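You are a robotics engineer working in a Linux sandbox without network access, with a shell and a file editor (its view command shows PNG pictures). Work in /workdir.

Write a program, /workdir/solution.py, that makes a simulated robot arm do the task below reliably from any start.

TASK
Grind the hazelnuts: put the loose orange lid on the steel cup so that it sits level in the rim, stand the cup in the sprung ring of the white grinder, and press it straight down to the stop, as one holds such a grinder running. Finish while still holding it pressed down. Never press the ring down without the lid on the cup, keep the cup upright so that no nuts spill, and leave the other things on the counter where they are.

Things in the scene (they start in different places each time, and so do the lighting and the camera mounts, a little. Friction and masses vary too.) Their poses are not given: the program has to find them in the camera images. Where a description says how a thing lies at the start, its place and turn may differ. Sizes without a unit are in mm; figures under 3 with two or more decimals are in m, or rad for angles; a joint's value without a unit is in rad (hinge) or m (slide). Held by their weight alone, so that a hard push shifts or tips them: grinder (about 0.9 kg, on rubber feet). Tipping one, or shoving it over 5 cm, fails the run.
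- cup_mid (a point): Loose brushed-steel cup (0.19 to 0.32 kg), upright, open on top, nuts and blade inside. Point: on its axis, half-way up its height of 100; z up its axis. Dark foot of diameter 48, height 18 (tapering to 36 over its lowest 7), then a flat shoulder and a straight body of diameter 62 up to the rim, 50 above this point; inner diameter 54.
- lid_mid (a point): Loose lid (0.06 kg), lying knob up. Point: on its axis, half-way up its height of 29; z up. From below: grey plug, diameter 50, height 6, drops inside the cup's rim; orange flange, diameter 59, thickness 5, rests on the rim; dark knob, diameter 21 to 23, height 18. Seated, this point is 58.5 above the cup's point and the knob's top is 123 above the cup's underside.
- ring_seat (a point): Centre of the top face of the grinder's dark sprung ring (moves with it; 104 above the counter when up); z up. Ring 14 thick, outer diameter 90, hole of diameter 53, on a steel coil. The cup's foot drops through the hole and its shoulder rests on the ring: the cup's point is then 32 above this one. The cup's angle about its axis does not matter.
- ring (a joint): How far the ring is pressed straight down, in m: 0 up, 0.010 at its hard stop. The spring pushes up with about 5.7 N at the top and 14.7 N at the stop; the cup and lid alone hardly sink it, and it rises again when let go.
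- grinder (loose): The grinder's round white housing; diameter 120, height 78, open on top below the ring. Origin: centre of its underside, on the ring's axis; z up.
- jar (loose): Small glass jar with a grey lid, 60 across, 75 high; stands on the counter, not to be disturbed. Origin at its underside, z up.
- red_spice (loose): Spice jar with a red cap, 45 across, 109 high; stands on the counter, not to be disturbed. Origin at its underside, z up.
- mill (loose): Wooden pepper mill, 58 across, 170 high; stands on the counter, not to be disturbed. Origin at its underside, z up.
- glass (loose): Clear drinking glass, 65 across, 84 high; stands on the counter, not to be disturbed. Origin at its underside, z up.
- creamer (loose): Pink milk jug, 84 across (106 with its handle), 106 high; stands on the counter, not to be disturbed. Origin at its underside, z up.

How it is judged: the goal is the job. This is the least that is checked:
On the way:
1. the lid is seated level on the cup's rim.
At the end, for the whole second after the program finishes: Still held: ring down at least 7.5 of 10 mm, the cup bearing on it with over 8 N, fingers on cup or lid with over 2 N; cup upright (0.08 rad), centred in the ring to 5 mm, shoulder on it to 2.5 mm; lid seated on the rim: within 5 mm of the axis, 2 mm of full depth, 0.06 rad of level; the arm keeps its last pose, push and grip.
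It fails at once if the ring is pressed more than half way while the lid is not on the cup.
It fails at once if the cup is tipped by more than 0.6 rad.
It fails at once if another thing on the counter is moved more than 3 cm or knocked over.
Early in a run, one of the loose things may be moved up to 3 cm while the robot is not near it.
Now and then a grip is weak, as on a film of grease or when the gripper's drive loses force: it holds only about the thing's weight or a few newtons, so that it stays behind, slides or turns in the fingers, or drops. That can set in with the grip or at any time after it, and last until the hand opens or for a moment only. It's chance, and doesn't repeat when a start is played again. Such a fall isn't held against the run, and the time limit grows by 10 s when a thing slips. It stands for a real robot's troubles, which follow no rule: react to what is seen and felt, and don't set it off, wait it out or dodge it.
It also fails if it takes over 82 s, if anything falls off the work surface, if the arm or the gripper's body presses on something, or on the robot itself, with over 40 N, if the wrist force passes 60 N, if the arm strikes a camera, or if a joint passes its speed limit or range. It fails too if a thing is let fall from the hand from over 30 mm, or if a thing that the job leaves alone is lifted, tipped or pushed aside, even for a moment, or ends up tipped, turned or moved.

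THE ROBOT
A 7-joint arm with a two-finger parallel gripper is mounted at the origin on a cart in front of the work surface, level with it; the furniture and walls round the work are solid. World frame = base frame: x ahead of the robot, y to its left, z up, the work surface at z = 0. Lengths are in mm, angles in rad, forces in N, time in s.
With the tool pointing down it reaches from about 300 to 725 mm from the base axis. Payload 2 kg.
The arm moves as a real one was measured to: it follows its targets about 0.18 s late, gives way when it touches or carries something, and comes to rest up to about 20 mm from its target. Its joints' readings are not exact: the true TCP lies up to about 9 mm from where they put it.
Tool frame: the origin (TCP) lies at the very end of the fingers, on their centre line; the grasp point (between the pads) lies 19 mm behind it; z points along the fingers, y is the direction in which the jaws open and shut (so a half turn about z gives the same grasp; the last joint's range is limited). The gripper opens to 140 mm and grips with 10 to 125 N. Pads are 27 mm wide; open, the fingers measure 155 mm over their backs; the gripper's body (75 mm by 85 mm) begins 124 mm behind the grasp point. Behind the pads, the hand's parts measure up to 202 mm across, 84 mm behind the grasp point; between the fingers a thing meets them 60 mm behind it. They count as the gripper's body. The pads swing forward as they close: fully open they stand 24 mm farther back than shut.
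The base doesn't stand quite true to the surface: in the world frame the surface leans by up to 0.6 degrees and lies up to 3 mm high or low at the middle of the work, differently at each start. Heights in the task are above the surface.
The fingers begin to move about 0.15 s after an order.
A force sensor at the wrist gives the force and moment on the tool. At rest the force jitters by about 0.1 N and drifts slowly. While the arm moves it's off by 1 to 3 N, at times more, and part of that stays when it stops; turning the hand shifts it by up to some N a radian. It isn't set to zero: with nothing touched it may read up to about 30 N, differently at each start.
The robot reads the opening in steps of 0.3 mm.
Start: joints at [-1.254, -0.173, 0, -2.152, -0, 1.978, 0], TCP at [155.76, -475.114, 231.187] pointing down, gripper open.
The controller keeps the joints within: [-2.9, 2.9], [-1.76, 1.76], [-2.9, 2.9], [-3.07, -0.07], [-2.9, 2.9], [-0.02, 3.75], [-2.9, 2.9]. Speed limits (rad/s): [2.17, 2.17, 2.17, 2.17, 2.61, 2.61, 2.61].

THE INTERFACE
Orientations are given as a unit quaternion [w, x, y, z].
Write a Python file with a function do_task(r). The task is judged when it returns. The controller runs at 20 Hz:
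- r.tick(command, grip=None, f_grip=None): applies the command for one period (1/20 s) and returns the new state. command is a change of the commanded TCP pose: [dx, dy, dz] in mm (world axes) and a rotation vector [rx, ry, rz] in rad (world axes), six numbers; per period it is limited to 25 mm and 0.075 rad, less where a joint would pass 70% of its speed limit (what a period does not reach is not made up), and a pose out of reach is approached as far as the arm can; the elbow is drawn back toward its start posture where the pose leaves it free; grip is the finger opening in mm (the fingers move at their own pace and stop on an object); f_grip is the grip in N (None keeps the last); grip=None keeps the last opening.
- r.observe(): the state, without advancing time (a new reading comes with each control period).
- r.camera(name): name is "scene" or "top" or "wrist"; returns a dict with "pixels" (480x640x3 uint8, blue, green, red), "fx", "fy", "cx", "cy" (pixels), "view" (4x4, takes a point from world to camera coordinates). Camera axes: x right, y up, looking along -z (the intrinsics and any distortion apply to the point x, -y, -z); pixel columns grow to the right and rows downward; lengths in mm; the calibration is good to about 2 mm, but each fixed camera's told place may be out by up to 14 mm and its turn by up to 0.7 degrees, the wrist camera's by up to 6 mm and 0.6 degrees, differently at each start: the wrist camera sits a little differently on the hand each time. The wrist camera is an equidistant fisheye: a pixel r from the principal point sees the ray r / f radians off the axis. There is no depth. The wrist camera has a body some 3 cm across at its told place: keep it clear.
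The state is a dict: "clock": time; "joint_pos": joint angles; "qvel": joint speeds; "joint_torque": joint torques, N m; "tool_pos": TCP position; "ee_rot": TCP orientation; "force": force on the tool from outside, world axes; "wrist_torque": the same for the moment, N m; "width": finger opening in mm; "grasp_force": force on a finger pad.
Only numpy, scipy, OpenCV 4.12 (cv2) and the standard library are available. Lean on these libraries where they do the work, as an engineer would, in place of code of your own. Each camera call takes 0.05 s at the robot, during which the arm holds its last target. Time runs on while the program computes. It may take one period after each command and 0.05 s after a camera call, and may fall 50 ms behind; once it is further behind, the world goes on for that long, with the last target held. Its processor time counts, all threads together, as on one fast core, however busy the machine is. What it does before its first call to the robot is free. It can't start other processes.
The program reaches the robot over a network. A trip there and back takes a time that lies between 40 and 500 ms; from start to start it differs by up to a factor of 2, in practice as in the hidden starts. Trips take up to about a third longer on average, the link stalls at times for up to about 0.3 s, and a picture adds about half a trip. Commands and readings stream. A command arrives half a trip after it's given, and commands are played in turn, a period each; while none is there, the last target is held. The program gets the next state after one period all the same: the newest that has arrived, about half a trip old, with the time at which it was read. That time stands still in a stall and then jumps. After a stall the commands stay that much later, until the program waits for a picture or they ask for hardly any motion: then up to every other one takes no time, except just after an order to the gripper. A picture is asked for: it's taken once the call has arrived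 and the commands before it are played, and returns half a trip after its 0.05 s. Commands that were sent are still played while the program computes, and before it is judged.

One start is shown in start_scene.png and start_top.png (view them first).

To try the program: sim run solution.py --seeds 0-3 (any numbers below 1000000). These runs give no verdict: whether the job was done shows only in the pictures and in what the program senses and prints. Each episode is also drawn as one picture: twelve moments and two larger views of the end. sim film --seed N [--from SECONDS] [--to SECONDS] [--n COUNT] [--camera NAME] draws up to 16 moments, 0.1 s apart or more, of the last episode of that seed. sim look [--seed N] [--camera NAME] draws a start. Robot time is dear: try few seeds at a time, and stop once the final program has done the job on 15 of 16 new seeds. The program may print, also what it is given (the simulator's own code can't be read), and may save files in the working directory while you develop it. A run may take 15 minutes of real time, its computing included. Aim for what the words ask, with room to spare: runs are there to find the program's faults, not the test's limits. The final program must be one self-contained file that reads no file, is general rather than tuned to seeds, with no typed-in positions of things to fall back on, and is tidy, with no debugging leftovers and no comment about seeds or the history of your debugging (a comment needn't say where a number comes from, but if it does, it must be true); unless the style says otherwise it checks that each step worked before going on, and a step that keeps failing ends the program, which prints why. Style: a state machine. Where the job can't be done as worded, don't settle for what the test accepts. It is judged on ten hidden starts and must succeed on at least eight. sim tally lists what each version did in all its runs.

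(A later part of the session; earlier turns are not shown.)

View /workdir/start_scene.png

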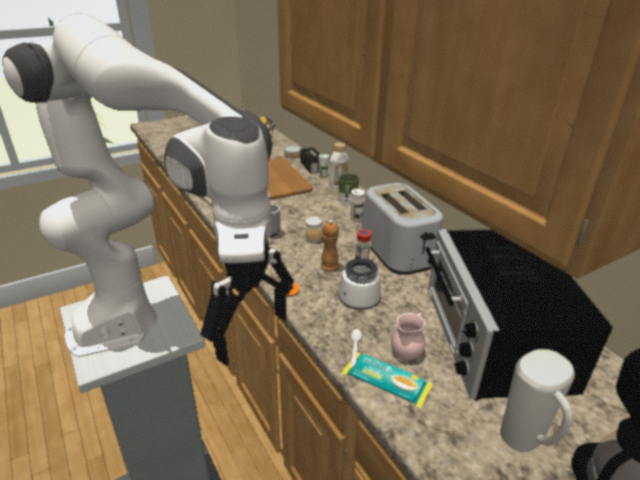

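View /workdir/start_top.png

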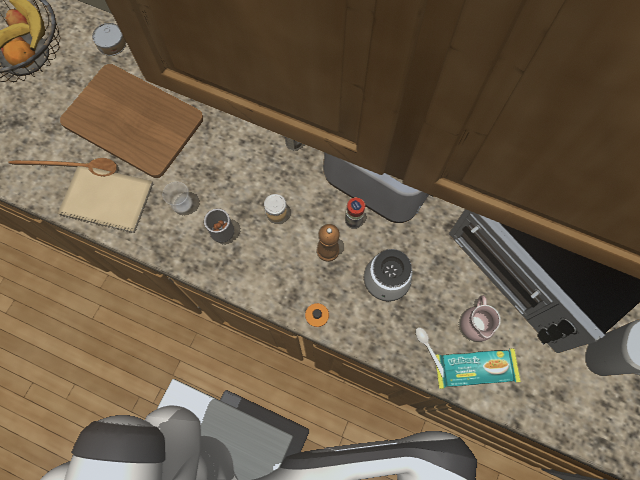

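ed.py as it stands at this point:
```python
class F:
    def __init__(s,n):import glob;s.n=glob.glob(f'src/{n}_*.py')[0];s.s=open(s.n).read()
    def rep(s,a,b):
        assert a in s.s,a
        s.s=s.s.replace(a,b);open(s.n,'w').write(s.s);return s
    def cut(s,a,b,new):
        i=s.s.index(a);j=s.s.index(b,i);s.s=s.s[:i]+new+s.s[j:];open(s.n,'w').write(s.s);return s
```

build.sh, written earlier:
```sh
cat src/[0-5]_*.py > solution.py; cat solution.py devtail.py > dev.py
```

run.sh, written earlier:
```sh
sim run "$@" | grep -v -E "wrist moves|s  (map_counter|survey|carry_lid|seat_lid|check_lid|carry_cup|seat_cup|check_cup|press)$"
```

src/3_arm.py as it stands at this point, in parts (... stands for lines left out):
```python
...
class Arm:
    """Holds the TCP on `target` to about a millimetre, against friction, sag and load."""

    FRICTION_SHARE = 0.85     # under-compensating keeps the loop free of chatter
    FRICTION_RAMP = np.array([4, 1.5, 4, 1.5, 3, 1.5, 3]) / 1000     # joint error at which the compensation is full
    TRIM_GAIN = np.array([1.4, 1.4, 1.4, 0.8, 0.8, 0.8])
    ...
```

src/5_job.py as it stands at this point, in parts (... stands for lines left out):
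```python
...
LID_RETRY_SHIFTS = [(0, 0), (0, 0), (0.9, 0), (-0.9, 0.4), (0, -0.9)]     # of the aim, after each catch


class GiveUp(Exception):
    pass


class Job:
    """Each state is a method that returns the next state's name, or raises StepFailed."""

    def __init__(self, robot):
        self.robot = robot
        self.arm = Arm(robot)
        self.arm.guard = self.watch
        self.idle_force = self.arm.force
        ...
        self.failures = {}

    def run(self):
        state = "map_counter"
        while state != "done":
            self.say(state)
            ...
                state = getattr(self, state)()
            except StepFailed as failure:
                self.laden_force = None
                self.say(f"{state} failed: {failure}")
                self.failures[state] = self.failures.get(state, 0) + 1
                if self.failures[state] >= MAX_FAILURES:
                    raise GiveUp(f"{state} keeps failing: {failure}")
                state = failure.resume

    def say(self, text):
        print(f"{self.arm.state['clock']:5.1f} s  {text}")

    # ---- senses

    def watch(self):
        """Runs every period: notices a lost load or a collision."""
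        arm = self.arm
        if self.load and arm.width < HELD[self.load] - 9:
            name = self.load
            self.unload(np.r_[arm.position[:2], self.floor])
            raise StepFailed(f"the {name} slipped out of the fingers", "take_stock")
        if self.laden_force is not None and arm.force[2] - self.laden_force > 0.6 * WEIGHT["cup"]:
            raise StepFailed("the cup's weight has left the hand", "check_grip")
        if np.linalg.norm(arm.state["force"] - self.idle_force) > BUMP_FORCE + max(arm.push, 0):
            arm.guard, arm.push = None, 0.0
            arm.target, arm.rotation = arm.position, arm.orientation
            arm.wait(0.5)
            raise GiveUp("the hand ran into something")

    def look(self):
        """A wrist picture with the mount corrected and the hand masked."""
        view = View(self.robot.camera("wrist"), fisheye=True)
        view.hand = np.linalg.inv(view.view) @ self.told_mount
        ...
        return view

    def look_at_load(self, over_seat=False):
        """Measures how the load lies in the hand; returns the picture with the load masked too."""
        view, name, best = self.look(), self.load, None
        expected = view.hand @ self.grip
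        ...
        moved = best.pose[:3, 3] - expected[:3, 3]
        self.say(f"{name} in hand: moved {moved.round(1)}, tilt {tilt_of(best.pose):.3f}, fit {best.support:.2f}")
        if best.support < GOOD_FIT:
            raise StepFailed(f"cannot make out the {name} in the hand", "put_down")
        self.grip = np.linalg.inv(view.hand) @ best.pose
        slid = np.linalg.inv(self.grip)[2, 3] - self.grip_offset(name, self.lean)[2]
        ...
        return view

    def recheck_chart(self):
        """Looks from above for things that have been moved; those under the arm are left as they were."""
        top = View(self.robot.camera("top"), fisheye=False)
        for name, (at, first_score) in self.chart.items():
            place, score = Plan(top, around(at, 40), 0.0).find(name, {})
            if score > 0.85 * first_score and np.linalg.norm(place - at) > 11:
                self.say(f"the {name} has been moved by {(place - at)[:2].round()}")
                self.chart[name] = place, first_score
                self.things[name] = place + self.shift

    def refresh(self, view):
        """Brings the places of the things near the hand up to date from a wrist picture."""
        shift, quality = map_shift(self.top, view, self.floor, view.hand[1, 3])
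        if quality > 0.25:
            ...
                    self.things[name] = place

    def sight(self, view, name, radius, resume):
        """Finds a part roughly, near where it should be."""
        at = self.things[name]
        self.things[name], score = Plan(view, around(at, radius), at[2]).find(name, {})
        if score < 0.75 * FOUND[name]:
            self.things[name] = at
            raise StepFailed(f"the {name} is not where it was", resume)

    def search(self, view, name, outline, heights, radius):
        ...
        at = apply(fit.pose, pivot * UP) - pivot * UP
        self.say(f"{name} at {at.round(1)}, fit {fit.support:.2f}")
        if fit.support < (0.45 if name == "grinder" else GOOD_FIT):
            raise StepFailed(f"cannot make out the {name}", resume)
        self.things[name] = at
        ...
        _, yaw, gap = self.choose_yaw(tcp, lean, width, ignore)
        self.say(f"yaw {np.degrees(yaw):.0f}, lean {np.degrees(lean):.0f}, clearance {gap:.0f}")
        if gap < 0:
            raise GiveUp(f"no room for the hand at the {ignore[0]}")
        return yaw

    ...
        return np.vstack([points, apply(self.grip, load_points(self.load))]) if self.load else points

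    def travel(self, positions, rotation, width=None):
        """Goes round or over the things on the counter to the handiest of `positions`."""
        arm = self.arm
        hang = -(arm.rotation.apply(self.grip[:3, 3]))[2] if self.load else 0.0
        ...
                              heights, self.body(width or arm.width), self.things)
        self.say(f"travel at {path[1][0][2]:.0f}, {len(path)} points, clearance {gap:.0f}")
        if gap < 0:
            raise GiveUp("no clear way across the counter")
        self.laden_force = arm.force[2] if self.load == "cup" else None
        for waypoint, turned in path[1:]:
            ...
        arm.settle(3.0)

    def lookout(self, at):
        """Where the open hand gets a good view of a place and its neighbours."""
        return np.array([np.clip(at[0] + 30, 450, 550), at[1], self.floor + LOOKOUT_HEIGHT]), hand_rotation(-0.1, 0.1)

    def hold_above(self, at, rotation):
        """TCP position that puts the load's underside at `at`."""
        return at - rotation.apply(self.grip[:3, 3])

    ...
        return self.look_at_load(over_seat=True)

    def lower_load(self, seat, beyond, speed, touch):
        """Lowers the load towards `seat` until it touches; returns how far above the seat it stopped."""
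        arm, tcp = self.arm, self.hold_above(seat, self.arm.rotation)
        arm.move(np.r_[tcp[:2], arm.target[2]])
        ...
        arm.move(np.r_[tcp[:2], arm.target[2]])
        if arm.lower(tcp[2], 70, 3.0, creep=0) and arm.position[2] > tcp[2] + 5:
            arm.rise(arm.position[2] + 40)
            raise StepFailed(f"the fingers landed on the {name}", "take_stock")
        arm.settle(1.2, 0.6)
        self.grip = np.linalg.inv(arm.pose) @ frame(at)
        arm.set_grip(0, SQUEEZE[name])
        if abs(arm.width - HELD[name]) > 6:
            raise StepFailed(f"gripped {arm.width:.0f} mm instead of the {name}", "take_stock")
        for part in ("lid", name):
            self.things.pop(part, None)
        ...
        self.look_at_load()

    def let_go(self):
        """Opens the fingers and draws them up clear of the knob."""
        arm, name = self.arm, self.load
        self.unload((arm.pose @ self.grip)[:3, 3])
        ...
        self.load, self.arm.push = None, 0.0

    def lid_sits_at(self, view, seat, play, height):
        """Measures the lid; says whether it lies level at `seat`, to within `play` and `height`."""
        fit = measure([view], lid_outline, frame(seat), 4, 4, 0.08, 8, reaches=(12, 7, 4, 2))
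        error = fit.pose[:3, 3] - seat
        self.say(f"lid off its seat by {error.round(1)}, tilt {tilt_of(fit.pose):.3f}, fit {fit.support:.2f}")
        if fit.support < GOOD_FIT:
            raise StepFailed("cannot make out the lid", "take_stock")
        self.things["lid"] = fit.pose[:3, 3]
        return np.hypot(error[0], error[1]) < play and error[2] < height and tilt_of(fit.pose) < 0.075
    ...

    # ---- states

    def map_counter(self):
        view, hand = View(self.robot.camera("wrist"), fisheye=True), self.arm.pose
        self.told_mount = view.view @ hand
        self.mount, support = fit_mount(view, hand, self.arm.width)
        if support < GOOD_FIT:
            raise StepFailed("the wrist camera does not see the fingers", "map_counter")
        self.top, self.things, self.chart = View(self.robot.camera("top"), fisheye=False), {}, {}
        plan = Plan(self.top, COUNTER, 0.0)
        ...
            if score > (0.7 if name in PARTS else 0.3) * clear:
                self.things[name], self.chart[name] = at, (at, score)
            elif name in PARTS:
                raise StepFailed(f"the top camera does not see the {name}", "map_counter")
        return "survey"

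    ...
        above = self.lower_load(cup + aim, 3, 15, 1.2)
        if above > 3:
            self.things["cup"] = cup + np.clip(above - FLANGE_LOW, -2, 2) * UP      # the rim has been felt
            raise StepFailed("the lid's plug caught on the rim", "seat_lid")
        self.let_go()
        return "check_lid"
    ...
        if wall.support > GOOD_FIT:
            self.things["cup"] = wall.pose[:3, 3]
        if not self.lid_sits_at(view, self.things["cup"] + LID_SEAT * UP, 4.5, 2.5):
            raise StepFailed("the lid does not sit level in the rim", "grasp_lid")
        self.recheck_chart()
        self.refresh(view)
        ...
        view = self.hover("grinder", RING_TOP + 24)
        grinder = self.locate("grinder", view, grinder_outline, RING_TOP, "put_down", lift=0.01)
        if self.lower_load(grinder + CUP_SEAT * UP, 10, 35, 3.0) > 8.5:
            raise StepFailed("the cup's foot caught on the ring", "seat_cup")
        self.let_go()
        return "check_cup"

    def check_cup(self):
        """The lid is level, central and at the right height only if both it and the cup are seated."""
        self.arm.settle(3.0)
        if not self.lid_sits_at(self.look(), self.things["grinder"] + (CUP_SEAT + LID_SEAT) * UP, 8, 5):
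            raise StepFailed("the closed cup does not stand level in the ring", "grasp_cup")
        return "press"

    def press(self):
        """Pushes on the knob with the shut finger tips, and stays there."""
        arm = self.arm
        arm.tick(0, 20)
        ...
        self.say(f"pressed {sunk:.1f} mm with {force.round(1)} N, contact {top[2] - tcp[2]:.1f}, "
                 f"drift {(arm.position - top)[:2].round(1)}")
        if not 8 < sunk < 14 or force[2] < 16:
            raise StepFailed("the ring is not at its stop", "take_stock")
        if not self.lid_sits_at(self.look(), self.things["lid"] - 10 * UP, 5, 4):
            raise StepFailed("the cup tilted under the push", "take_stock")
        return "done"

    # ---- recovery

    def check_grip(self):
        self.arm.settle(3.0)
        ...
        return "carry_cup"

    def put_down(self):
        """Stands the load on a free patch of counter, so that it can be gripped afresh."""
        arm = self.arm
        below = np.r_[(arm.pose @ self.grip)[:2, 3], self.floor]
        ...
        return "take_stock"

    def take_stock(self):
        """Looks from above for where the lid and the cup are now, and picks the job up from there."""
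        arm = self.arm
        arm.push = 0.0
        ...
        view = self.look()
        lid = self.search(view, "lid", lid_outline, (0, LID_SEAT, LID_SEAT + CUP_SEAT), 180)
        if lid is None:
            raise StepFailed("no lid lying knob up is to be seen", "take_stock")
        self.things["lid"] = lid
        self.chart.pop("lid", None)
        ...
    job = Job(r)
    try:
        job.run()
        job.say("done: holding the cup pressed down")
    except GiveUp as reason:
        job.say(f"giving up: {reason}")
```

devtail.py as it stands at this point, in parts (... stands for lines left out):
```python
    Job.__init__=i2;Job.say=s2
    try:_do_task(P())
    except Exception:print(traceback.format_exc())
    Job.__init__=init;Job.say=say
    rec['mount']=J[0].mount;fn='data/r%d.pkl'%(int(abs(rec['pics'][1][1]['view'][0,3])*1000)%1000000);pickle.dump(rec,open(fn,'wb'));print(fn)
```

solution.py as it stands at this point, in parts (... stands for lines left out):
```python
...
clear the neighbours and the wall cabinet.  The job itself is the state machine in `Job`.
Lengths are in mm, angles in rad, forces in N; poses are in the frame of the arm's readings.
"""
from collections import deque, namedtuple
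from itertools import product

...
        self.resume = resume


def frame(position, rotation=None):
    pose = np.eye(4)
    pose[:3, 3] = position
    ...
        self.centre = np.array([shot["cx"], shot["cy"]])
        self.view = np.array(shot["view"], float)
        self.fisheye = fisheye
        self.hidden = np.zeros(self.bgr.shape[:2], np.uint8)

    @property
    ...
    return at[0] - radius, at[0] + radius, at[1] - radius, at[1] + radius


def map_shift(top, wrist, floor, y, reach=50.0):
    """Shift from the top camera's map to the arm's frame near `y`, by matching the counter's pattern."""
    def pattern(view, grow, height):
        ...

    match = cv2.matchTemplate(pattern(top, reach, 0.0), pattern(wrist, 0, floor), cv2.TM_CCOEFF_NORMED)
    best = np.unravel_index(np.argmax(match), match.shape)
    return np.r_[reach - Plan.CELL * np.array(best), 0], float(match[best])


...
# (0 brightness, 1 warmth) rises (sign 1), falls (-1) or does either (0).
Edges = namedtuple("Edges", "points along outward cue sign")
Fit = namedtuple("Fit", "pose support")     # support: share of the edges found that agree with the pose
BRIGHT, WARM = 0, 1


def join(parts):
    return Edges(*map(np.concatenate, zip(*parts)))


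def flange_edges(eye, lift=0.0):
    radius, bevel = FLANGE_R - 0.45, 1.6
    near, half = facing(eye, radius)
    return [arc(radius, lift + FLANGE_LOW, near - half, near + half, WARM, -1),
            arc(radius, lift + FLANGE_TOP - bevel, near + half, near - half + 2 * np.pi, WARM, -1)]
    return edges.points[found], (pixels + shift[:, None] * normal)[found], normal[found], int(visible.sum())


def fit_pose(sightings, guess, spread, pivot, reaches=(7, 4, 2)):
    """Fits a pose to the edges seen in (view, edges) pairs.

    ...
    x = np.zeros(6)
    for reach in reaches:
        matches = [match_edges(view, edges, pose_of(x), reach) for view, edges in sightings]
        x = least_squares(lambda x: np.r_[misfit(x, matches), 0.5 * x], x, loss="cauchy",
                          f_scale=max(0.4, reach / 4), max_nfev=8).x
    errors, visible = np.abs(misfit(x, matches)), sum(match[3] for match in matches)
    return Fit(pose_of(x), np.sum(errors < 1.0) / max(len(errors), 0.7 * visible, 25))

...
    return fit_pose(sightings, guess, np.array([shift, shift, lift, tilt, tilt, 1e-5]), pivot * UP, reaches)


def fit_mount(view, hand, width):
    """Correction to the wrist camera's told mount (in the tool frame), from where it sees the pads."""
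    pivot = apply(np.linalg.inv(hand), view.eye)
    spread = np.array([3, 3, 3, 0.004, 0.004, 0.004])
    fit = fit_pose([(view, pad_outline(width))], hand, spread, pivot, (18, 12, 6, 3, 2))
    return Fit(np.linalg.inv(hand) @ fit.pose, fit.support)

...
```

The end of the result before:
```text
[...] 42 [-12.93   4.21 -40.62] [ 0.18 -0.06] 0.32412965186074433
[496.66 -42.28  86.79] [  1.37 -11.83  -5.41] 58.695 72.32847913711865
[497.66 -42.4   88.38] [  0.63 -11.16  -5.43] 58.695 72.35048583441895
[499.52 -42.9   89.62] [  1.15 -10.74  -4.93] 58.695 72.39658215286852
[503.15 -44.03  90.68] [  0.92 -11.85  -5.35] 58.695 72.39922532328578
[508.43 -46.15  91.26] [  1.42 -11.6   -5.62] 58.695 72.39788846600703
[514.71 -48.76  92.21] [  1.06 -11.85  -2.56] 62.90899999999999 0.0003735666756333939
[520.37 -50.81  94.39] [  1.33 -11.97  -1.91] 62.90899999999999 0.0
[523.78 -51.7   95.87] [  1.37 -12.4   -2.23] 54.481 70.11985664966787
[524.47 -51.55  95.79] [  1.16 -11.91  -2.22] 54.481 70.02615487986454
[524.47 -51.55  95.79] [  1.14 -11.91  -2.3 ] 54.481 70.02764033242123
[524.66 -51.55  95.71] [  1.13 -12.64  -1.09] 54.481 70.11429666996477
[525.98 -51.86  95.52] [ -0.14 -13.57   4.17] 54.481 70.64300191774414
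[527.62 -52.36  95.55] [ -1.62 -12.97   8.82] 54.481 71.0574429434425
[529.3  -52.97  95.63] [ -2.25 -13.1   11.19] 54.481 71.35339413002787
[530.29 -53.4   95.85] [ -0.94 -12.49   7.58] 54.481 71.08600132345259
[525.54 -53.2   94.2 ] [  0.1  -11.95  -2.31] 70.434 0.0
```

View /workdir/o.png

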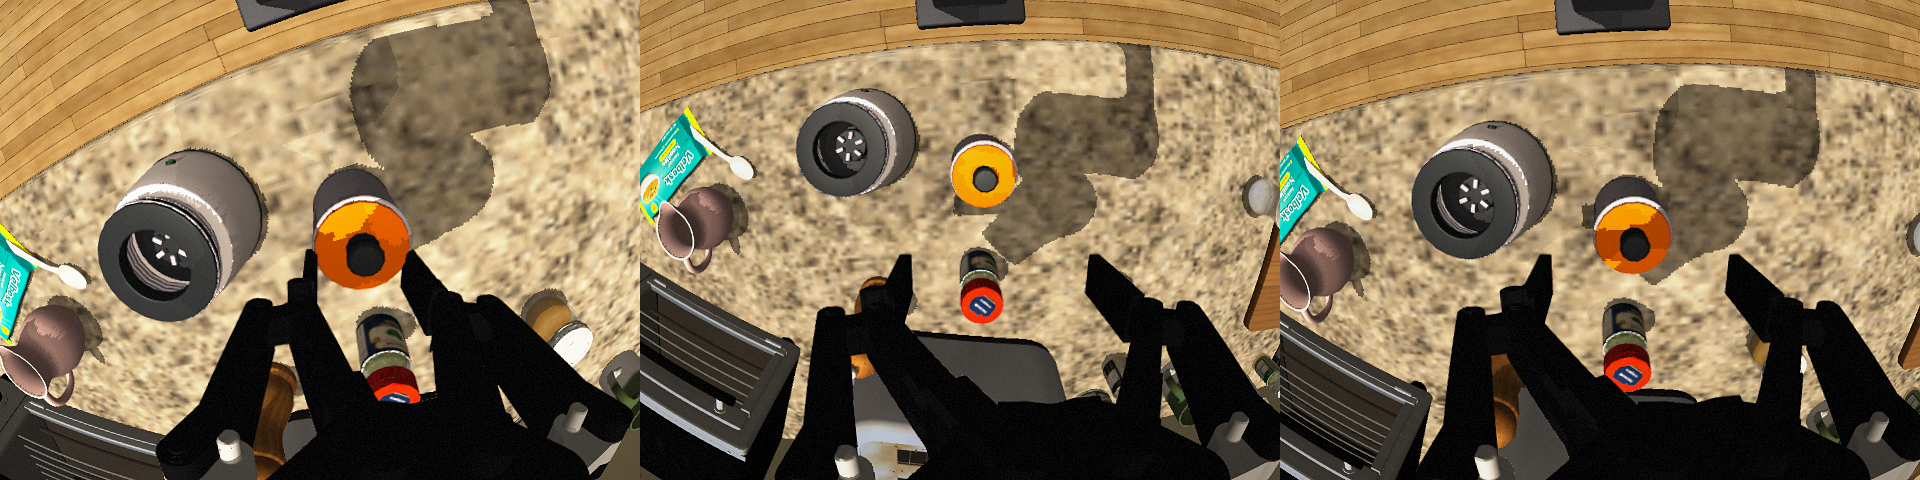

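```bash
cd /workdir; python3 - <<'E'
from ed import F
f=F(2)
f.cut("        x = least_squares(","    errors, visible",'''        x = least_squares(lambda x: np.r_[tempered(misfit(x, matches), max(0.4, reach / 4)), 0.5 * x],
                          x, max_nfev=10).x
''').rep("def fit_pose(",'''def tempered(errors, scale):
    """Residuals whose squares sum to the Cauchy loss, so that wrong matches count for little."""
    return np.sign(errors) * scale * np.sqrt(np.log1p((errors / scale) ** 2))


def fit_pose(''')
f.cut("def fit_pose(","def fit_mount",'''def fit_pose(view, edges, guess, spread, pivot, reaches):
    """Fits a pose to the edges in a picture, searching ever less far for them.

    `spread` is the guess's uncertainty: a shift (3) and a turn (3) about the point `pivot` of the thing.
    """
    centre = apply(guess, pivot)

    def pose_of(x):
        x = x * spread
        return frame(centre + x[:3], Rotation.from_rotvec(x[3:])) @ frame(-centre) @ guess

    def misfit(x):
        return ((view.project(apply(pose_of(x), points)) - pixels) * normals).sum(1)

    x = np.zeros(6)
    for reach in reaches:
        points, pixels, normals, visible = match_edges(view, edges, pose_of(x), reach)
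        x = least_squares(lambda x: np.r_[tempered(misfit(x), max(0.4, reach / 4)), 0.5 * x], x, max_nfev=12).x
    return Fit(pose_of(x), np.sum(np.abs(misfit(x)) < 1.0) / max(len(points), 0.7 * visible, 25))


def measure(view, outline, guess, shift, lift, tilt=FIXED, pivot=0.0, reaches=(7, 4, 2)):
    """Pose of a round thing, known beforehand to `shift` sideways, `lift` in height and `tilt`."""
    edges = outline(apply(np.linalg.inv(guess), view.eye))
    return fit_pose(view, edges, guess, np.array([shift, shift, lift, tilt, tilt, FIXED]), pivot * UP, reaches)


''').rep("fit_pose([(view, pad_outline(width))], hand","fit_pose(view, pad_outline(width), hand").rep("BRIGHT, WARM = 0, 1\n","BRIGHT, WARM = 0, 1\nFIXED = 1e-5                                # uncertainty of a coordinate that is not to be fitted\n")
f.rep("    radius, bevel = FLANGE_R - 0.45, 1.6\n",'    """The flange\'s silhouette; its rounded edge makes it a little smaller than the nominal size."""\n    radius, bevel = FLANGE_R - 0.45, 1.6\n')
F(1).rep("def map_shift(",'''def has_moved(view, name, at, least_score):
    """A thing's new place, if it fits the picture clearly better than the old one does; else None."""
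    place, score = Plan(view, around(at, 42), at[2]).find(name, {})
    if score < least_score or np.linalg.norm(place - at) < 10 or not view.shows(name, place):
        return None
    return place if Plan(view, around(at, 6), at[2]).find(name, {})[1] < 0.8 * score else None


def map_shift(''')
a=F(3)
a.rep("FRICTION_SHARE = 0.85     # under-compensating keeps the loop free of chatter","FRICTION_SHARE = 0.85     # under-compensating avoids chatter") if "FRICTION_SHARE = 0.85     #" in a.s else None
E
cat > src/5_job.py <<'E'
# -------------------------------------------------------------------------------- the job

OPEN = {"lid": 44.0, "cup": 82.0}            # opening for the approach
HELD = {"lid": 20.0, "cup": 60.0}            # opening as read when holding
SQUEEZE = {"lid": 40.0, "cup": 70.0}
WEIGHT = {"lid": 0.6, "cup": 3.1}
MAX_SLIDE = {"lid": 6.0, "cup": 9.0}         # in the fingers, before it is gripped afresh
CUP_GRIP_HEIGHT = 56.0                       # finger tips above the cup's underside
CARRY_HEIGHTS = (27.0, 135.0, 198.0)         # of the lowest point: low, over the jars, over the mill
LOOKOUT_HEIGHT = 210.0
REACH = 715.0
RING_TRAVEL = 10.0
PRESS_FORCE = 20.0                           # the ring reaches its stop at 14.7 N
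BUMP_FORCE = 30.0
GOOD_FIT = 0.6
MAX_FAILURES = 5                             # of any one state
# Seen at a slant, the lid seems to stand farther off than the rim does; feeling for the bore's
# walls gave this many mm per unit tangent of the viewing angle.
SLANT_BIAS = 1.8
LID_RETRY_SHIFTS = [(0, 0), (0, 0), (0.9, 0), (-0.9, 0.4), (0, -0.9)]     # of the aim, one for each try


class Job:
    """Each state is a method that returns the next state's name, or raises StepFailed.

    map_counter > survey > grasp_lid > carry_lid > seat_lid > check_lid > grasp_cup > carry_cup >
    seat_cup > check_cup > press > done.  Recovery: check_grip, put_down, back_off, take_stock.
    """

    def __init__(self, robot):
        self.robot = robot
        self.arm = Arm(robot)
        self.arm.guard = self.watch
        self.idle_force = self.arm.force
        self.laden_force = None   # vertical force reading while the cup is being carried
        self.told_mount = None    # tool frame to wrist camera, as told
        self.mount = None         # its correction
        self.top = None           # first picture from the top camera
        self.chart = {}           # (place, score) in that camera's frame, of things not handled yet
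        self.shift = np.zeros(3)  # from that frame to the arm's
        self.floor = 0.0          # height of the counter
        self.things = {}          # centre of the underside of each thing that is standing
        self.lean = LEANS[2]
        self.load = None          # name of what is in the hand
        self.grip = None          # its pose in the tool frame
        self.first_grip = None    # the same when it was gripped
        self.failures = Counter()

    def run(self):
        state = "map_counter"
        while state != "done":
            self.say(state)
            try:
                state = getattr(self, state)()
            except StepFailed as failure:
                self.say(f"{state} failed: {failure}")
                self.laden_force = None
                self.failures[state] += 1
                if self.failures[state] >= MAX_FAILURES:
                    raise GiveUp(f"{state} keeps failing: {failure}") from failure
                state = failure.resume

    def say(self, text):
        print(f"{self.arm.state['clock']:5.1f} s  {text}")

    # ---- states

    def map_counter(self):
        view, hand = View(self.robot.camera("wrist"), fisheye=True), self.arm.pose
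        self.told_mount = view.view @ hand
        self.mount, support = fit_mount(view, hand, self.arm.width)
        if support < GOOD_FIT:
            raise StepFailed("the wrist camera does not see the fingers", "map_counter")
        self.top, self.things, self.chart = View(self.robot.camera("top"), fisheye=False), {}, {}
        plan = Plan(self.top, COUNTER, 0.0)
        for name, clear in FOUND.items():
            at, score = plan.find(name, self.things)
            if score > (0.7 if name in PARTS else 0.3) * clear:
                self.things[name], self.chart[name] = at, (at, score)
            elif name in PARTS:
                raise StepFailed(f"the top camera does not see the {name}", "map_counter")
        return "survey"

    def survey(self):
        """Looks down on the lid and ties the top camera's map to the arm's frame."""
        arm = self.arm
        position, rotation = self.lookout(self.things["lid"])
        if position[1] > 0:
            arm.move(np.array([430.0, -200.0, position[2]]), rotation, 500)     # round the arm's own base
        arm.move(position, rotation, 450)
        arm.settle(4.0)
        view = self.look()
        self.sight(view, "lid", 70, "take_stock")
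        self.floor = np.clip(measure(view, lid_outline, frame(self.things["lid"]), 5, 3).pose[2, 3], -12, 12)
        del self.chart["lid"]
        self.things["lid"][2] = self.floor
        self.recheck_chart()
        self.refresh(view)
        return "grasp_lid"

    def grasp_lid(self):
        self.arm.tick(OPEN["lid"], 20)
        tcp, yaw = self.plan_grasp("lid", "cup", LID_SEAT)
        self.travel([tcp + 55 * UP], hand_rotation(yaw, self.lean), OPEN["lid"])
        view = self.look()
        self.sight(view, "lid", 14, "take_stock")
        self.locate(view, "lid", lid_outline, FLANGE_TOP, "take_stock", tilt=0.02)
        self.take("lid", yaw)
        return "carry_lid"

    def carry_lid(self):
        self.recheck_chart()
        height = self.things["cup"][2] - self.floor + CARRY_HEIGHTS[1]
        view = self.approach("cup", LID_SEAT, [(height, 100), (height, 70)])
        self.locate(view, "cup", rim_outline, RIM, "put_down")
        self.chart.pop("cup", None)
        return "seat_lid"

    def seat_lid(self):
        view = self.hover("cup", RIM + 25)
        cup = self.locate(view, "cup", rim_outline, RIM, "put_down", lift=FIXED)
        ray = cup + RIM * UP - view.eye
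        shift = self.arm.rotation.apply([*LID_RETRY_SHIFTS[self.failures["seat_lid"]], 0])
        above = self.lower_load(cup + np.r_[SLANT_BIAS * ray[:2] / -ray[2] + shift[:2], LID_SEAT], 3, 15, 1.2)
        if above > 3:
            if above < FLANGE_LOW + 3:
                self.things["cup"] = cup + (above - FLANGE_LOW) * UP      # the rim's height has been felt
            raise StepFailed("the lid's plug caught on the rim", "seat_lid")
        self.let_go()
        return "check_lid"

    def check_lid(self):
        self.arm.move(self.things["lid"] + (KNOB_TOP + 30) * UP)
        self.arm.settle(3.0)
        off = self.things["cup"] - self.things["grinder"]
        if np.hypot(off[0], off[1]) < 10 and abs(off[2] - CUP_SEAT) < 8:
            return "check_cup"
        view = self.look()
        wall = measure(view, wall_outline, frame(self.things["cup"]), 3, FIXED)
        if wall.support > GOOD_FIT:
            self.things["cup"] = wall.pose[:3, 3]
        if not self.lid_sits_at(view, self.things["cup"] + LID_SEAT * UP, 4.5, 2.7):
            raise StepFailed("the lid does not sit level in the rim", "grasp_lid")
        self.recheck_chart()
        self.refresh(view)
        return "grasp_cup"

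    def grasp_cup(self):
        arm = self.arm
        arm.tick(OPEN["cup"], 20)
        tcp, yaw = self.plan_grasp("cup", "grinder", CUP_SEAT)
        arm.move(np.r_[tcp[:2], self.things["lid"][2] + KNOB_TOP + 20], hand_rotation(yaw, self.lean))
        arm.settle(2.0)
        self.locate(self.look(), "cup", closed_cup_outline, RIM, "take_stock")
        self.take("cup", yaw)
        return "carry_cup"

    def carry_cup(self):
        view = self.approach("grinder", CUP_SEAT, [(CARRY_HEIGHTS[0], 135), (CARRY_HEIGHTS[1], 95)])
        self.locate(view, "grinder", grinder_outline, RING_TOP, "put_down")
        self.chart.pop("grinder", None)
        return "seat_cup"

    def seat_cup(self):
        view = self.hover("grinder", RING_TOP + 24)
        grinder = self.locate(view, "grinder", grinder_outline, RING_TOP, "put_down", lift=FIXED)
        if self.lower_load(grinder + CUP_SEAT * UP, 10, 35, 3.0) > 8.5:
            raise StepFailed("the cup's foot caught on the ring", "seat_cup")
        self.let_go()
        return "check_cup"

    def check_cup(self):
        """The lid is level, central and at the right height only if both it and the cup are seated."""
        self.arm.settle(3.0)
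        if not self.lid_sits_at(self.look(), self.things["grinder"] + (CUP_SEAT + LID_SEAT) * UP, 8, 6):
            raise StepFailed("the closed cup does not stand level in the ring",
                             "grasp_lid" if self.failures["check_cup"] else "take_stock")
        return "press"

    def press(self):
        """Pushes on the knob with the shut finger tips, and stays there."""
        arm, knob, stack = self.arm, self.things["lid"] + KNOB_TOP * UP, PARTS
        arm.tick(0, 20)
        lean = min(LEANS[1:], key=lambda lean: self.rate_yaws(knob, lean, 0, stack)[0])
        rotation = hand_rotation(self.clear_yaw(knob, lean, 0, stack), lean)
        tcp = knob + rotation.apply([10, 0, 0])        # the tips' lower edge comes to lie by the axis
        arm.move(tcp + 20 * UP, rotation)
        arm.settle(1.5)
        free = arm.force
        if not arm.lower(tcp[2] - 6, 25, 1.5, creep=8) or arm.position[2] > tcp[2] + 6:
            raise StepFailed("the fingers did not meet the knob where it was seen", "back_off")
        top = arm.target
        for share in np.linspace(0, 1, 24):
            arm.target, arm.push = top - RING_TRAVEL * share * UP, PRESS_FORCE * share
            arm.tick()
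        arm.wait(0.4)
        for _ in range(20):
            arm.push = np.clip(arm.push + 1.2 * DT * (PRESS_FORCE - arm.force[2] + free[2]), 0, 1.5 * PRESS_FORCE)
            arm.tick()
        arm.wait(0.4)
        sunk, force = top[2] - arm.position[2], arm.force - free
        self.say(f"pressed {sunk:.1f} mm with {force[2]:.1f} N ({np.hypot(force[0], force[1]):.1f} N sideways)")
        if not 8 < sunk < 15 or force[2] < 16:
            raise StepFailed("the ring is not at its stop", "back_off")
        if not self.lid_sits_at(self.look(), self.things["lid"] - RING_TRAVEL * UP, 5, 4, "back_off"):
            raise StepFailed("the cup tilted under the push", "back_off")
        return "done"

    # ---- recovery states

    def check_grip(self):
        self.arm.settle(3.0)
        self.look_at_load()
        return "carry_cup"

    def put_down(self):
        """Stands the load on a free patch of counter, so that it can be gripped afresh."""
        arm = self.arm
        below = np.r_[(arm.pose @ self.grip)[:2, 3], self.floor]
        points = arm.rotation.apply(self.body(OPEN[self.load]))

        def room(spot):
            return clearance(points + self.hold_above(spot, arm.rotation), self.things)

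        if room(below) < 6 or below[0] < COUNTER[0] + 20:
            spots = [np.array([x, y, self.floor]) for x in range(430, 561, 32) for y in range(-240, 321, 35)]
            below = min(spots, key=lambda spot: 3 * crowding(room(spot) - 10) + np.linalg.norm(spot - below) / 100)
            self.travel([self.hold_above(below + CARRY_HEIGHTS[0] * UP, arm.rotation)], arm.rotation)
        down = self.hold_above(below, arm.rotation)
        if arm.target[2] > down[2] + 50:
            arm.move(down + 35 * UP)
            arm.settle(4.0)
        arm.lower(down[2] - 3, 35, 2.0, creep=0)
        self.let_go()
        return "take_stock"

    def back_off(self):
        self.arm.push = 0.0
        self.arm.rise(self.arm.position[2] + 35)
        return "take_stock"

    def take_stock(self):
        """Looks from above for where the lid and the cup are now, and picks the job up from there."""
        arm = self.arm
        arm.set_grip(OPEN["cup" if arm.width > OPEN["lid"] + 3 else "lid"], 20)
        position, rotation = self.lookout(self.things["lid"])
        position[2] = max(position[2], self.things["lid"][2] + KNOB_TOP + 60)
        arm.rise(position[2], 260)
        arm.tick(110)
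        arm.move(position, rotation, 320)
        arm.settle(4.0)
        view = self.look()
        lid = self.search(view, "lid", lid_outline, (0, LID_SEAT, LID_SEAT + CUP_SEAT), 220)
        if lid is None:
            raise StepFailed("no lid lying knob up is to be seen", "take_stock")
        self.things["lid"] = lid
        self.chart.pop("lid", None)
        self.refresh(view)
        if lid[2] > self.floor + LID_SEAT / 2:
            cup = lid - LID_SEAT * UP
            if np.linalg.norm(cup - self.things["cup"]) < 15:
                return "check_lid"
            if measure(view, wall_outline, frame(cup), 8, FIXED, reaches=(12, 7, 4, 2)).support > GOOD_FIT:
                self.things["cup"] = cup
                return "check_lid"
        cup = self.search(view, "cup", rim_outline, (0, CUP_SEAT), 150)
        if cup is not None:
            self.things["cup"] = cup
        return "grasp_lid"

    # ---- sensing

    def watch(self):
        """Runs every period: notices a lost load or a collision."""
        arm = self.arm
        if self.load and arm.width < HELD[self.load] - 9:
            name = self.load
            self.unload(np.r_[arm.position[:2], self.floor])
            raise StepFailed(f"the {name} slipped out of the fingers", "take_stock")
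        if self.laden_force is not None and arm.force[2] - self.laden_force > 0.6 * WEIGHT["cup"]:
            raise StepFailed("the cup's weight has left the hand", "check_grip")
        if np.linalg.norm(arm.state["force"] - self.idle_force) > BUMP_FORCE + max(arm.push, 0):
            arm.guard, arm.push = None, 0.0
            arm.target, arm.rotation = arm.position, arm.orientation
            arm.wait(0.5)
            raise GiveUp("the hand ran into something")

    def look(self):
        """A wrist picture with the mount corrected and the hand masked."""
        view = View(self.robot.camera("wrist"), fisheye=True)
        view.hand = np.linalg.inv(view.view) @ self.told_mount
        view.view = self.told_mount @ self.mount @ np.linalg.inv(view.hand)
        for box in hand_boxes(self.arm.width):
            view.hide(apply(view.hand, box_points(box, 35)))
        return view

    def look_at_load(self, over_seat=False):
        """Measures how the load lies in the hand; returns the picture with the load masked too."""
        view, name, best = self.look(), self.load, None
        expected = view.hand @ self.grip
        if name == "lid":
            outline, tilt, pivot, longest = lid_outline, 0.03, FLANGE_TOP, 12
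        else:
            # The lid is in front of the fingers.  The cup's grey wall does not show against the ring.
            view.hide(apply(expected, circle(CUP_R + 3, RIM + 3, ROUND)), hidden=False)
            outline, tilt = (cup_top_outline, 0.004) if over_seat else (closed_cup_outline, 0.03)
            pivot, longest = RIM, 42
        for slide in range(0, longest + 1, 6):
            fit = measure(view, outline, frame(-slide * UP) @ expected, 3, 4, tilt, pivot)
            best = fit if best is None or fit.support > best.support else best
            if best.support > 0.88:
                break
        if best.support < 0.72:
            raise StepFailed(f"the {name} is not to be seen where it was held", "put_down")
        self.grip = np.linalg.inv(view.hand) @ best.pose
        slid = np.linalg.norm(apply(self.grip, pivot * UP) - apply(self.first_grip, pivot * UP))
        if (slid > MAX_SLIDE[name] and not over_seat) or tilt_of(best.pose) > 0.2:
            raise StepFailed(f"the {name} slid {slid:.0f} mm in the fingers and leans {tilt_of(best.pose):.2f} rad",
                             "put_down")
        view.hide(apply(best.pose, load_points(name)))
        return view

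    def recheck_chart(self):
        """Looks from above for things that have been moved; those under the arm are left as they were."""
        top = View(self.robot.camera("top"), fisheye=False)
        for name, (at, first_score) in self.chart.items():
            place = has_moved(top, name, at, 0.85 * first_score)
            if place is not None:
                self.say(f"the {name} has been moved")
                self.chart[name], self.things[name] = (place, first_score), place + self.shift

    def refresh(self, view):
        """Brings the places of the things near the hand up to date from a wrist picture."""
        shift, quality = map_shift(self.top, view, self.floor, view.hand[1, 3])
        self.shift = np.r_[shift if quality > 0.25 else self.shift[:2], self.floor]
        for name, (at, first_score) in self.chart.items():
            self.things[name] = at = at + self.shift
            place = has_moved(view, name, at, FOUND[name]) if np.hypot(*(at - view.hand[:3, 3])[:2]) < 260 else None
            if place is not None:
                self.say(f"the {name} has been moved")
                self.chart[name], self.things[name] = (place - self.shift, first_score), place

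    def sight(self, view, name, radius, resume):
        """Finds a part roughly, near where it should be."""
        at = self.things[name]
        at, score = Plan(view, around(at, radius), at[2]).find(name, {})
        if score < 0.75 * FOUND[name]:
            raise StepFailed(f"the {name} is not where it was", resume)
        self.things[name] = at

    def search(self, view, name, outline, heights, radius):
        """Looks widely for a part that may stand at any of `heights`; None if it is not there."""
        x0, x1, y0, y1 = around(self.things[name], radius)
        area, fits = (max(x0, COUNTER[0]), min(x1, COUNTER[1]), y0, y1), []
        for height in heights:
            at, score = Plan(view, area, self.floor + height).find(name, {})
            if score > 0.75 * FOUND[name]:
                fit = measure(view, outline, frame(at), 5, 4, 0.02, SHAPES[name][0][1])
                fits.append((fit.support - abs(fit.pose[2, 3] - at[2]) / 60, fit.pose[:3, 3]))
        support, at = max(fits, key=lambda fit: fit[0], default=(0, None))
        return at if support > GOOD_FIT else None

    def locate(self, view, name, outline, pivot, resume, lift=5.0, tilt=0.008):
        """Refines a standing part's place from its edges; `pivot` is the height that matters most."""
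        fit = measure(view, outline, frame(self.things[name]), 5, lift, tilt, pivot)
        if fit.support < GOOD_FIT:
            raise StepFailed(f"cannot make out the {name}", resume)
        self.things[name] = apply(fit.pose, pivot * UP) - pivot * UP
        return self.things[name]

    def lid_sits_at(self, view, seat, play, height, resume="take_stock"):
        """Measures the lid; says whether it lies level at `seat`, to within `play` and `height`."""
        fit = measure(view, lid_outline, frame(seat), 4, 4, 0.08, FLANGE_TOP, reaches=(12, 7, 4, 2))
        if fit.support < GOOD_FIT:
            raise StepFailed("cannot make out the lid", resume)
        self.things["lid"] = fit.pose[:3, 3]
        error, tilt = self.things["lid"] - seat, tilt_of(fit.pose)
        off = np.hypot(error[0], error[1])
        self.say(f"the lid is {off:.1f} mm off centre, {error[2]:.1f} mm high and leans {tilt:.3f} rad")
        return off < play and error[2] < height and tilt < 0.075

    # ---- planning

    @staticmethod
    def grip_offset(name, lean):
        """Where the TCP goes from the underside of a part to be gripped, for yaw 0."""
        if name == "lid":
            return np.array([6 * np.tan(lean), 0, FLANGE_TOP + 4 + 13.5 * np.sin(lean)])
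        return np.array([25 * np.tan(lean), 0, CUP_GRIP_HEIGHT - pad_retreat(2 * CUP_R)])

    def rate_yaws(self, tcp, lean, width, ignore):
        obstacles = {name: at for name, at in self.things.items() if name not in ignore}
        return best_yaw(tcp, lean, width, obstacles, 0.5 * np.arctan2(tcp[1], tcp[0]) - 0.15)

    def clear_yaw(self, tcp, lean, width, ignore):
        _, yaw, gap = self.rate_yaws(tcp, lean, width, ignore)
        if gap < 0:
            raise GiveUp(f"no room for the hand at the {ignore[0]}")
        return yaw

    def stack(self, name):
        """A part, and those it stands on or carries."""
        return [name] + [other for other in PARTS if other != name and other in self.things
                         and np.hypot(*(self.things[other] - self.things[name])[:2]) < 25]

    def plan_grasp(self, name, destination, seat):
        """Chooses a lean that suits both pick and place, as it is kept; returns the pick's TCP and yaw."""
        def tcp(at, lean):
            return at + self.grip_offset(name, lean)[2] * UP

        pick, place, width = self.things[name], self.things[destination] + seat * UP, OPEN[name]
        self.lean = min(LEANS, key=lambda lean: (
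            self.rate_yaws(tcp(pick, lean), lean, width, self.stack(name))[0]
            + self.rate_yaws(tcp(place, lean), lean, width, self.stack(name) + [destination])[0]))
        return tcp(pick, self.lean), self.clear_yaw(tcp(pick, self.lean), self.lean, width, self.stack(name))

    def body(self, width):
        points = hand_points(width)
        return np.vstack([points, apply(self.grip, load_points(self.load))]) if self.load else points

    def lookout(self, at):
        """Where the open hand gets a good view of a place and its neighbours."""
        position = [np.clip(at[0] + 30, 450, 550), np.clip(at[1], -400, 400), self.floor + LOOKOUT_HEIGHT]
        return np.array(position), hand_rotation(-0.1, 0.1)

    def hold_above(self, at, rotation):
        """TCP position that puts the load's underside at `at`."""
        return at - rotation.apply(self.grip[:3, 3])

    # ---- moving

    def travel(self, positions, rotation, width=None):
        """Goes round or over the things on the counter to the handiest of `positions`."""
        arm = self.arm
        hang = -arm.rotation.apply(self.grip[:3, 3])[2] if self.load else 0.0
        gap, path = best_path((arm.target, arm.rotation), [(position, rotation) for position in positions],
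                              [self.floor + hang + height for height in CARRY_HEIGHTS],
                              self.body(width or arm.width), self.things)
        if gap < 0:
            raise GiveUp("no clear way across the counter")
        self.laden_force = arm.force[2] if self.load == "cup" else None
        for waypoint, turned in path[1:]:
            if np.linalg.norm(waypoint - arm.target) > 0.5 or (turned * arm.rotation.inv()).magnitude() > 0.01:
                arm.move(waypoint, turned, 260.0 if self.load else 320.0)
        arm.settle(3.0)
        self.laden_force = None

    def approach(self, name, seat, spots):
        """Carries the load to one side of a part, where the camera sees all of it; returns the picture.

        `spots` are pairs of a height above the counter and a distance from the part.
        """
        at = self.things[name]
        tcp = self.hold_above(at + seat * UP, self.arm.rotation)
        rotation = hand_rotation(self.clear_yaw(tcp, self.lean, OPEN[self.load], self.stack(name)), self.lean)
        side = rotation.apply([0, 1, 0])[:2]
        goals = [self.hold_above(np.r_[at[:2] + sign * distance * side, self.floor + height], rotation)
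                 for height, distance in spots for sign in (1, -1)]
        self.travel([goal for goal in goals if np.hypot(goal[0], goal[1]) < REACH] or goals, rotation)
        view = self.look_at_load()
        self.refresh(view)
        self.sight(view, name, 42, "put_down")
        return view

    def hover(self, name, height):
        """Holds the load upright, `height` above a part's underside, and looks."""
        arm, rotation = self.arm, self.arm.rotation
        axis = rotation.apply(self.grip[:3, 2])
        if axis[2] < np.cos(0.04):
            rotation = Rotation.from_rotvec(np.cross(axis, UP)) * rotation
        position = self.hold_above(self.things[name] + height * UP, rotation)
        arm.rise(position[2])
        arm.move(position, rotation)
        arm.settle(1.5)
        return self.look_at_load(over_seat=True)

    def take(self, name, yaw):
        """Comes down on a part, grips it, lifts it clear and checks the grip."""
        arm, at = self.arm, self.things[name]
        tcp = at + Rotation.from_euler("z", yaw).apply(self.grip_offset(name, self.lean))
        arm.move(np.r_[tcp[:2], arm.target[2]])
        if arm.lower(tcp[2], 70, 3.0, creep=0) and arm.position[2] > tcp[2] + 5:
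            raise StepFailed(f"the fingers landed on the {name}", "back_off")
        arm.settle(1.2, 0.6)
        self.grip = self.first_grip = np.linalg.inv(arm.pose) @ frame(at)
        arm.set_grip(0, SQUEEZE[name])
        if abs(arm.width - HELD[name]) > 6:
            raise StepFailed(f"gripped {arm.width:.0f} mm instead of the {name}", "take_stock")
        for part in {"lid", name}:
            del self.things[part]
        self.load, arm.push = name, -WEIGHT[name]
        arm.rise(arm.target[2] + CARRY_HEIGHTS[0], 80)
        arm.settle(3.0, 0.8)
        self.look_at_load()

    def lower_load(self, seat, beyond, speed, touch):
        """Lowers the load towards `seat` until it touches; returns how far above the seat it stopped."""
        arm, tcp = self.arm, self.hold_above(seat, self.arm.rotation)
        arm.move(np.r_[tcp[:2], arm.target[2]])
        arm.lower(tcp[2] - beyond, speed, touch, creep=beyond + 3)
        above = (arm.pose @ self.grip)[2, 3] - seat[2]
        self.say(f"the {self.load} stopped {above:.1f} mm above its seat")
        return above

    def let_go(self):
        """Opens the fingers and draws them up clear of the knob."""
        arm, name = self.arm, self.load
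        self.unload((arm.pose @ self.grip)[:3, 3])
        arm.set_grip(OPEN[name], 20)
        arm.rise(self.things["lid"][2] + KNOB_TOP + 30)

    def unload(self, at):
        self.things[self.load] = at
        if self.load == "cup":
            self.things["lid"] = at + LID_SEAT * UP
        self.load, self.arm.push = None, 0.0


def do_task(r):
    job = Job(r)
    try:
        job.run()
        job.say("done: holding the cup pressed down")
    except GiveUp as reason:
        job.say(f"giving up: {reason}")
E
python3 - <<'E'
from ed import F
F(0).rep("import deque, namedtuple","import Counter, deque, namedtuple").rep("def frame(",'''class GiveUp(Exception):
    """The job cannot go on."""


def frame(''')
F(1).rep("np.r_[reach - Plan.CELL * np.array(best), 0], float","reach - Plan.CELL * np.array(best), float").rep("        self.hidden = np.zeros","        self.hand = None          # pose of the tool when a wrist picture was taken\n        self.hidden = np.zeros")
s=open('devtail.py').read()
s=s.replace("    J=[];init","""    G=globals();m0=G['measure'];bp=G['best_path']
    def m1(view,outline,*a,**k):
        f=m0(view,outline,*a,**k)
        if f.support<.88:print('      low fit',outline.__name__,round(f.support,2))
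        return f
    def bp1(*a):
        g,p=bp(*a);print('      path',round(p[1][0][2]),len(p),'gap',round(g));return g,p
    G['measure']=m1;G['best_path']=bp1
    J=[];init""").replace("    Job.__init__=init;","    G['measure']=m0;G['best_path']=bp;Job.__init__=init;")
open('devtail.py','w').write(s)
E
sh build.sh; cat src/3_arm.py | sed -n 28,100p
(cat dev.py; echo "INJECT=[dict(after='seat_lid',delay=44,open=40,ticks=7),dict(after='carry_cup',delay=22,open=63,ticks=3)]") > inj1.py
sh run.sh inj1.py --seeds 17;  sh run.sh dev.py --seeds 32,21
```

```text

class Arm:
    """Holds the TCP on `target` to about a millimetre, against friction, sag and load."""

    FRICTION_SHARE = 0.85     # under-compensating avoids chatter
    FRICTION_RAMP = np.array([4, 1.5, 4, 1.5, 3, 1.5, 3]) / 1000     # joint error at which the compensation is full
    TRIM_GAIN = np.array([1.4, 1.4, 1.4, 0.8, 0.8, 0.8])
    TRIM_LIMIT = np.array([12, 12, 12, 0.03, 0.03, 0.03])
    LAG = 8                   # periods from a command to its effect in the readings


    def __init__(self, robot):
        self.robot = robot
        self.state = robot.observe()
        self.target, self.rotation = self.position, self.orientation
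        self.sent, self.sent_rotation = self.target, self.rotation
        self.recent = deque([(self.target, self.rotation)] * self.LAG, self.LAG)
        self.forces = deque([self.state["force"]], 6)
        self.postures = deque([self.state["joint_pos"]], self.LAG)
        self.trim = np.zeros(6)
        self.push = 0.0           # downward force asked of the tool
        self.touching = False     # the trim must not wind up against a contact
        self.guard = None         # called after every period

    @property
    def position(self):
        return np.array(self.state["tool_pos"], float)

    @property
    def orientation(self):
        return Rotation.from_quat(self.state["ee_rot"], scalar_first=True)

    @property
    def pose(self):
        return frame(self.position, self.orientation)

    @property
    def width(self):
        return self.state["width"]

    @property
    def force(self):
        return np.mean(self.forces, 0)

    def error(self, position, rotation):
        return np.r_[position - self.position, (rotation * self.orientation.inv()).as_rotvec()]

    def update_trim(self):
        """Integrates the error, except along the motion, where it is only lag."""
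        error = self.error(*self.recent[0])
        travel = self.target - self.recent[0][0]
        distance = np.linalg.norm(travel)
        if self.touching or distance > 10 or (self.rotation * self.recent[0][1].inv()).magnitude() > 0.02:
            return
        if distance > 0.5:
            error[:3] -= travel * (error[:3] @ travel) / distance ** 2
        error = np.clip(error, -self.TRIM_LIMIT / 3, self.TRIM_LIMIT / 3)
        self.trim = np.clip(self.trim + self.TRIM_GAIN * DT * error, -self.TRIM_LIMIT, self.TRIM_LIMIT)

    def feed_forward(self):
        """Offset of the command that winds the springs up to beat friction and give the push."""
        joints = self.state["joint_pos"]
        frames = joint_frames(joints)
        flange, tcp = jacobian(frames, WRIST_TO_FLANGE), jacobian(frames, WRIST_TO_TCP)
        stiffness = np.diag(JOINT_SPRINGS) + flange.T @ (FLANGE_SPRINGS[:, None] * flange)
        inverse = np.linalg.pinv(tcp)
        wanted = inverse @ (self.error(self.target, self.rotation) / TO_MM)
        wanted += (np.eye(7) - inverse @ tcp) @ (2 * (joints - self.postures[0]))     # the elbow keeps creeping
        torque = self.FRICTION_SHARE * JOINT_FRICTION * np.clip(wanted / self.FRICTION_RAMP, -1, 1)
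        return TO_MM * (tcp @ np.linalg.solve(stiffness, torque - self.push * tcp[2]))

    def tick(self, grip=None, f_grip=None):
        self.update_trim()
seed 17: ran (92.22 s, 2.74 s of it while the program computed)
  peaks (forces smoothed over 0.04 s; joint_speed as a share of its limit): {'wrist_N': 7.71, 'joint_speed': 0.39}
  printed:
      5.1 s  the cup has been moved
      5.1 s  grasp_lid
          path 80 4 gap 42
          path 161 4 gap 31
    INJECT seat_lid
     20.9 s  seat_lid failed: the lid slipped out of the fingers
     20.9 s  take_stock
     24.8 s  the lid is 1.0 mm off centre, -1.1 mm high and leans 0.020 rad
     24.8 s  grasp_cup
          path 90 4 gap 39
    INJECT carry_cup
          low fit closed_cup_outline 0.45
          low fit closed_cup_outline 0.46
          low fit closed_cup_outline 0.43
          low fit closed_cup_outline 0.5
     33.7 s  carry_cup failed: the cup slid 35 mm in the fingers and leans 0.04 rad
     33.7 s  put_down
     35.0 s  take_stock
     38.2 s  the lid is 1.3 mm off centre, 1.0 mm high and leans 0.004 rad
     38.2 s  grasp_cup
          path 87 4 gap 37
          low fit grinder_outline 0.49
     47.0 s  carry_cup failed: cannot make out the grinder
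     47.0 s  put_down
     50.2 s  take_stock
     53.6 s  the lid is 1.3 mm off centre, -2.7 mm high and leans 0.022 rad
     53.6 s  grasp_cup
          path 87 4 gap 36
          low fit grinder_outline 0.44
     61.9 s  carry_cup failed: cannot make out the grinder
     61.9 s  put_down
     65.0 s  take_stock
     68.0 s  the lid is 1.0 mm off centre, -2.5 mm high and leans 0.009 rad
     68.0 s  grasp_cup
          path 87 4 gap 36
          low fit grinder_outline 0.52
     75.9 s  carry_cup failed: cannot make out the grinder
     75.9 s  put_down
     79.0 s  take_stock
          low fit lid_outline 0.3
     82.1 s  the lid is 1.3 mm off centre, -3.0 mm high and leans 0.015 rad
     82.1 s  grasp_cup
          path 87 4 gap 36
          low fit grinder_outline 0.5
     90.2 s  carry_cup failed: cannot make out the grinder
     90.2 s  giving up: carry_cup keeps failing: cannot make out the grinder
    data/r229962.pkl
seed 17 drawn, picture: /workdir/pics/film_18_17.png
1 run
seed 32: ran (51.42 s, 1.12 s of it while the program computed)
  peaks (forces smoothed over 0.04 s; joint_speed as a share of its limit): {'wrist_N': 19.98, 'joint_speed': 0.39}
  printed:
      6.5 s  grasp_lid
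          path 79 4 gap 35
          path 161 5 gap 29
     24.9 s  the lid stopped 1.2 mm above its seat
     26.3 s  the lid is 0.5 mm off centre, 0.2 mm high and leans 0.013 rad
     26.3 s  grasp_cup
          path 84 4 gap 23
     41.2 s  the cup stopped 4.5 mm above its seat
     43.1 s  the lid is 1.9 mm off centre, 2.5 mm high and leans 0.008 rad
     49.7 s  pressed 11.2 mm with 20.0 N (0.2 N sideways)
     49.7 s  the lid is 0.6 mm off centre, -0.0 mm high and leans 0.026 rad
     49.7 s  done: holding the cup pressed down
    data/r222398.pkl
seed 21: ran (48.42 s, 1.2 s of it while the program computed)
  peaks (forces smoothed over 0.04 s; joint_speed as a share of its limit): {'wrist_N': 19.88, 'joint_speed': 0.34}
  printed:
      5.1 s  the grinder has been moved
      5.1 s  grasp_lid
          path 78 4 gap 42
          path 51 4 gap 25
     22.0 s  the lid stopped -0.1 mm above its seat
     23.5 s  the lid is 0.3 mm off centre, -0.1 mm high and leans 0.039 rad
     23.5 s  grasp_cup
          path 198 4 gap 29
     38.7 s  the cup stopped 2.5 mm above its seat
     40.3 s  the lid is 0.5 mm off centre, 1.7 mm high and leans 0.043 rad
     46.6 s  pressed 11.3 mm with 20.0 N (0.3 N sideways)
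     46.6 s  the lid is 0.8 mm off centre, -1.2 mm high and leans 0.024 rad
     46.6 s  done: holding the cup pressed down
    data/r271111.pkl
seed 21 drawn, picture: /workdir/pics/film_20_21.png
seed 32 drawn, picture: /workdir/pics/film_20_32.png
2 run
```

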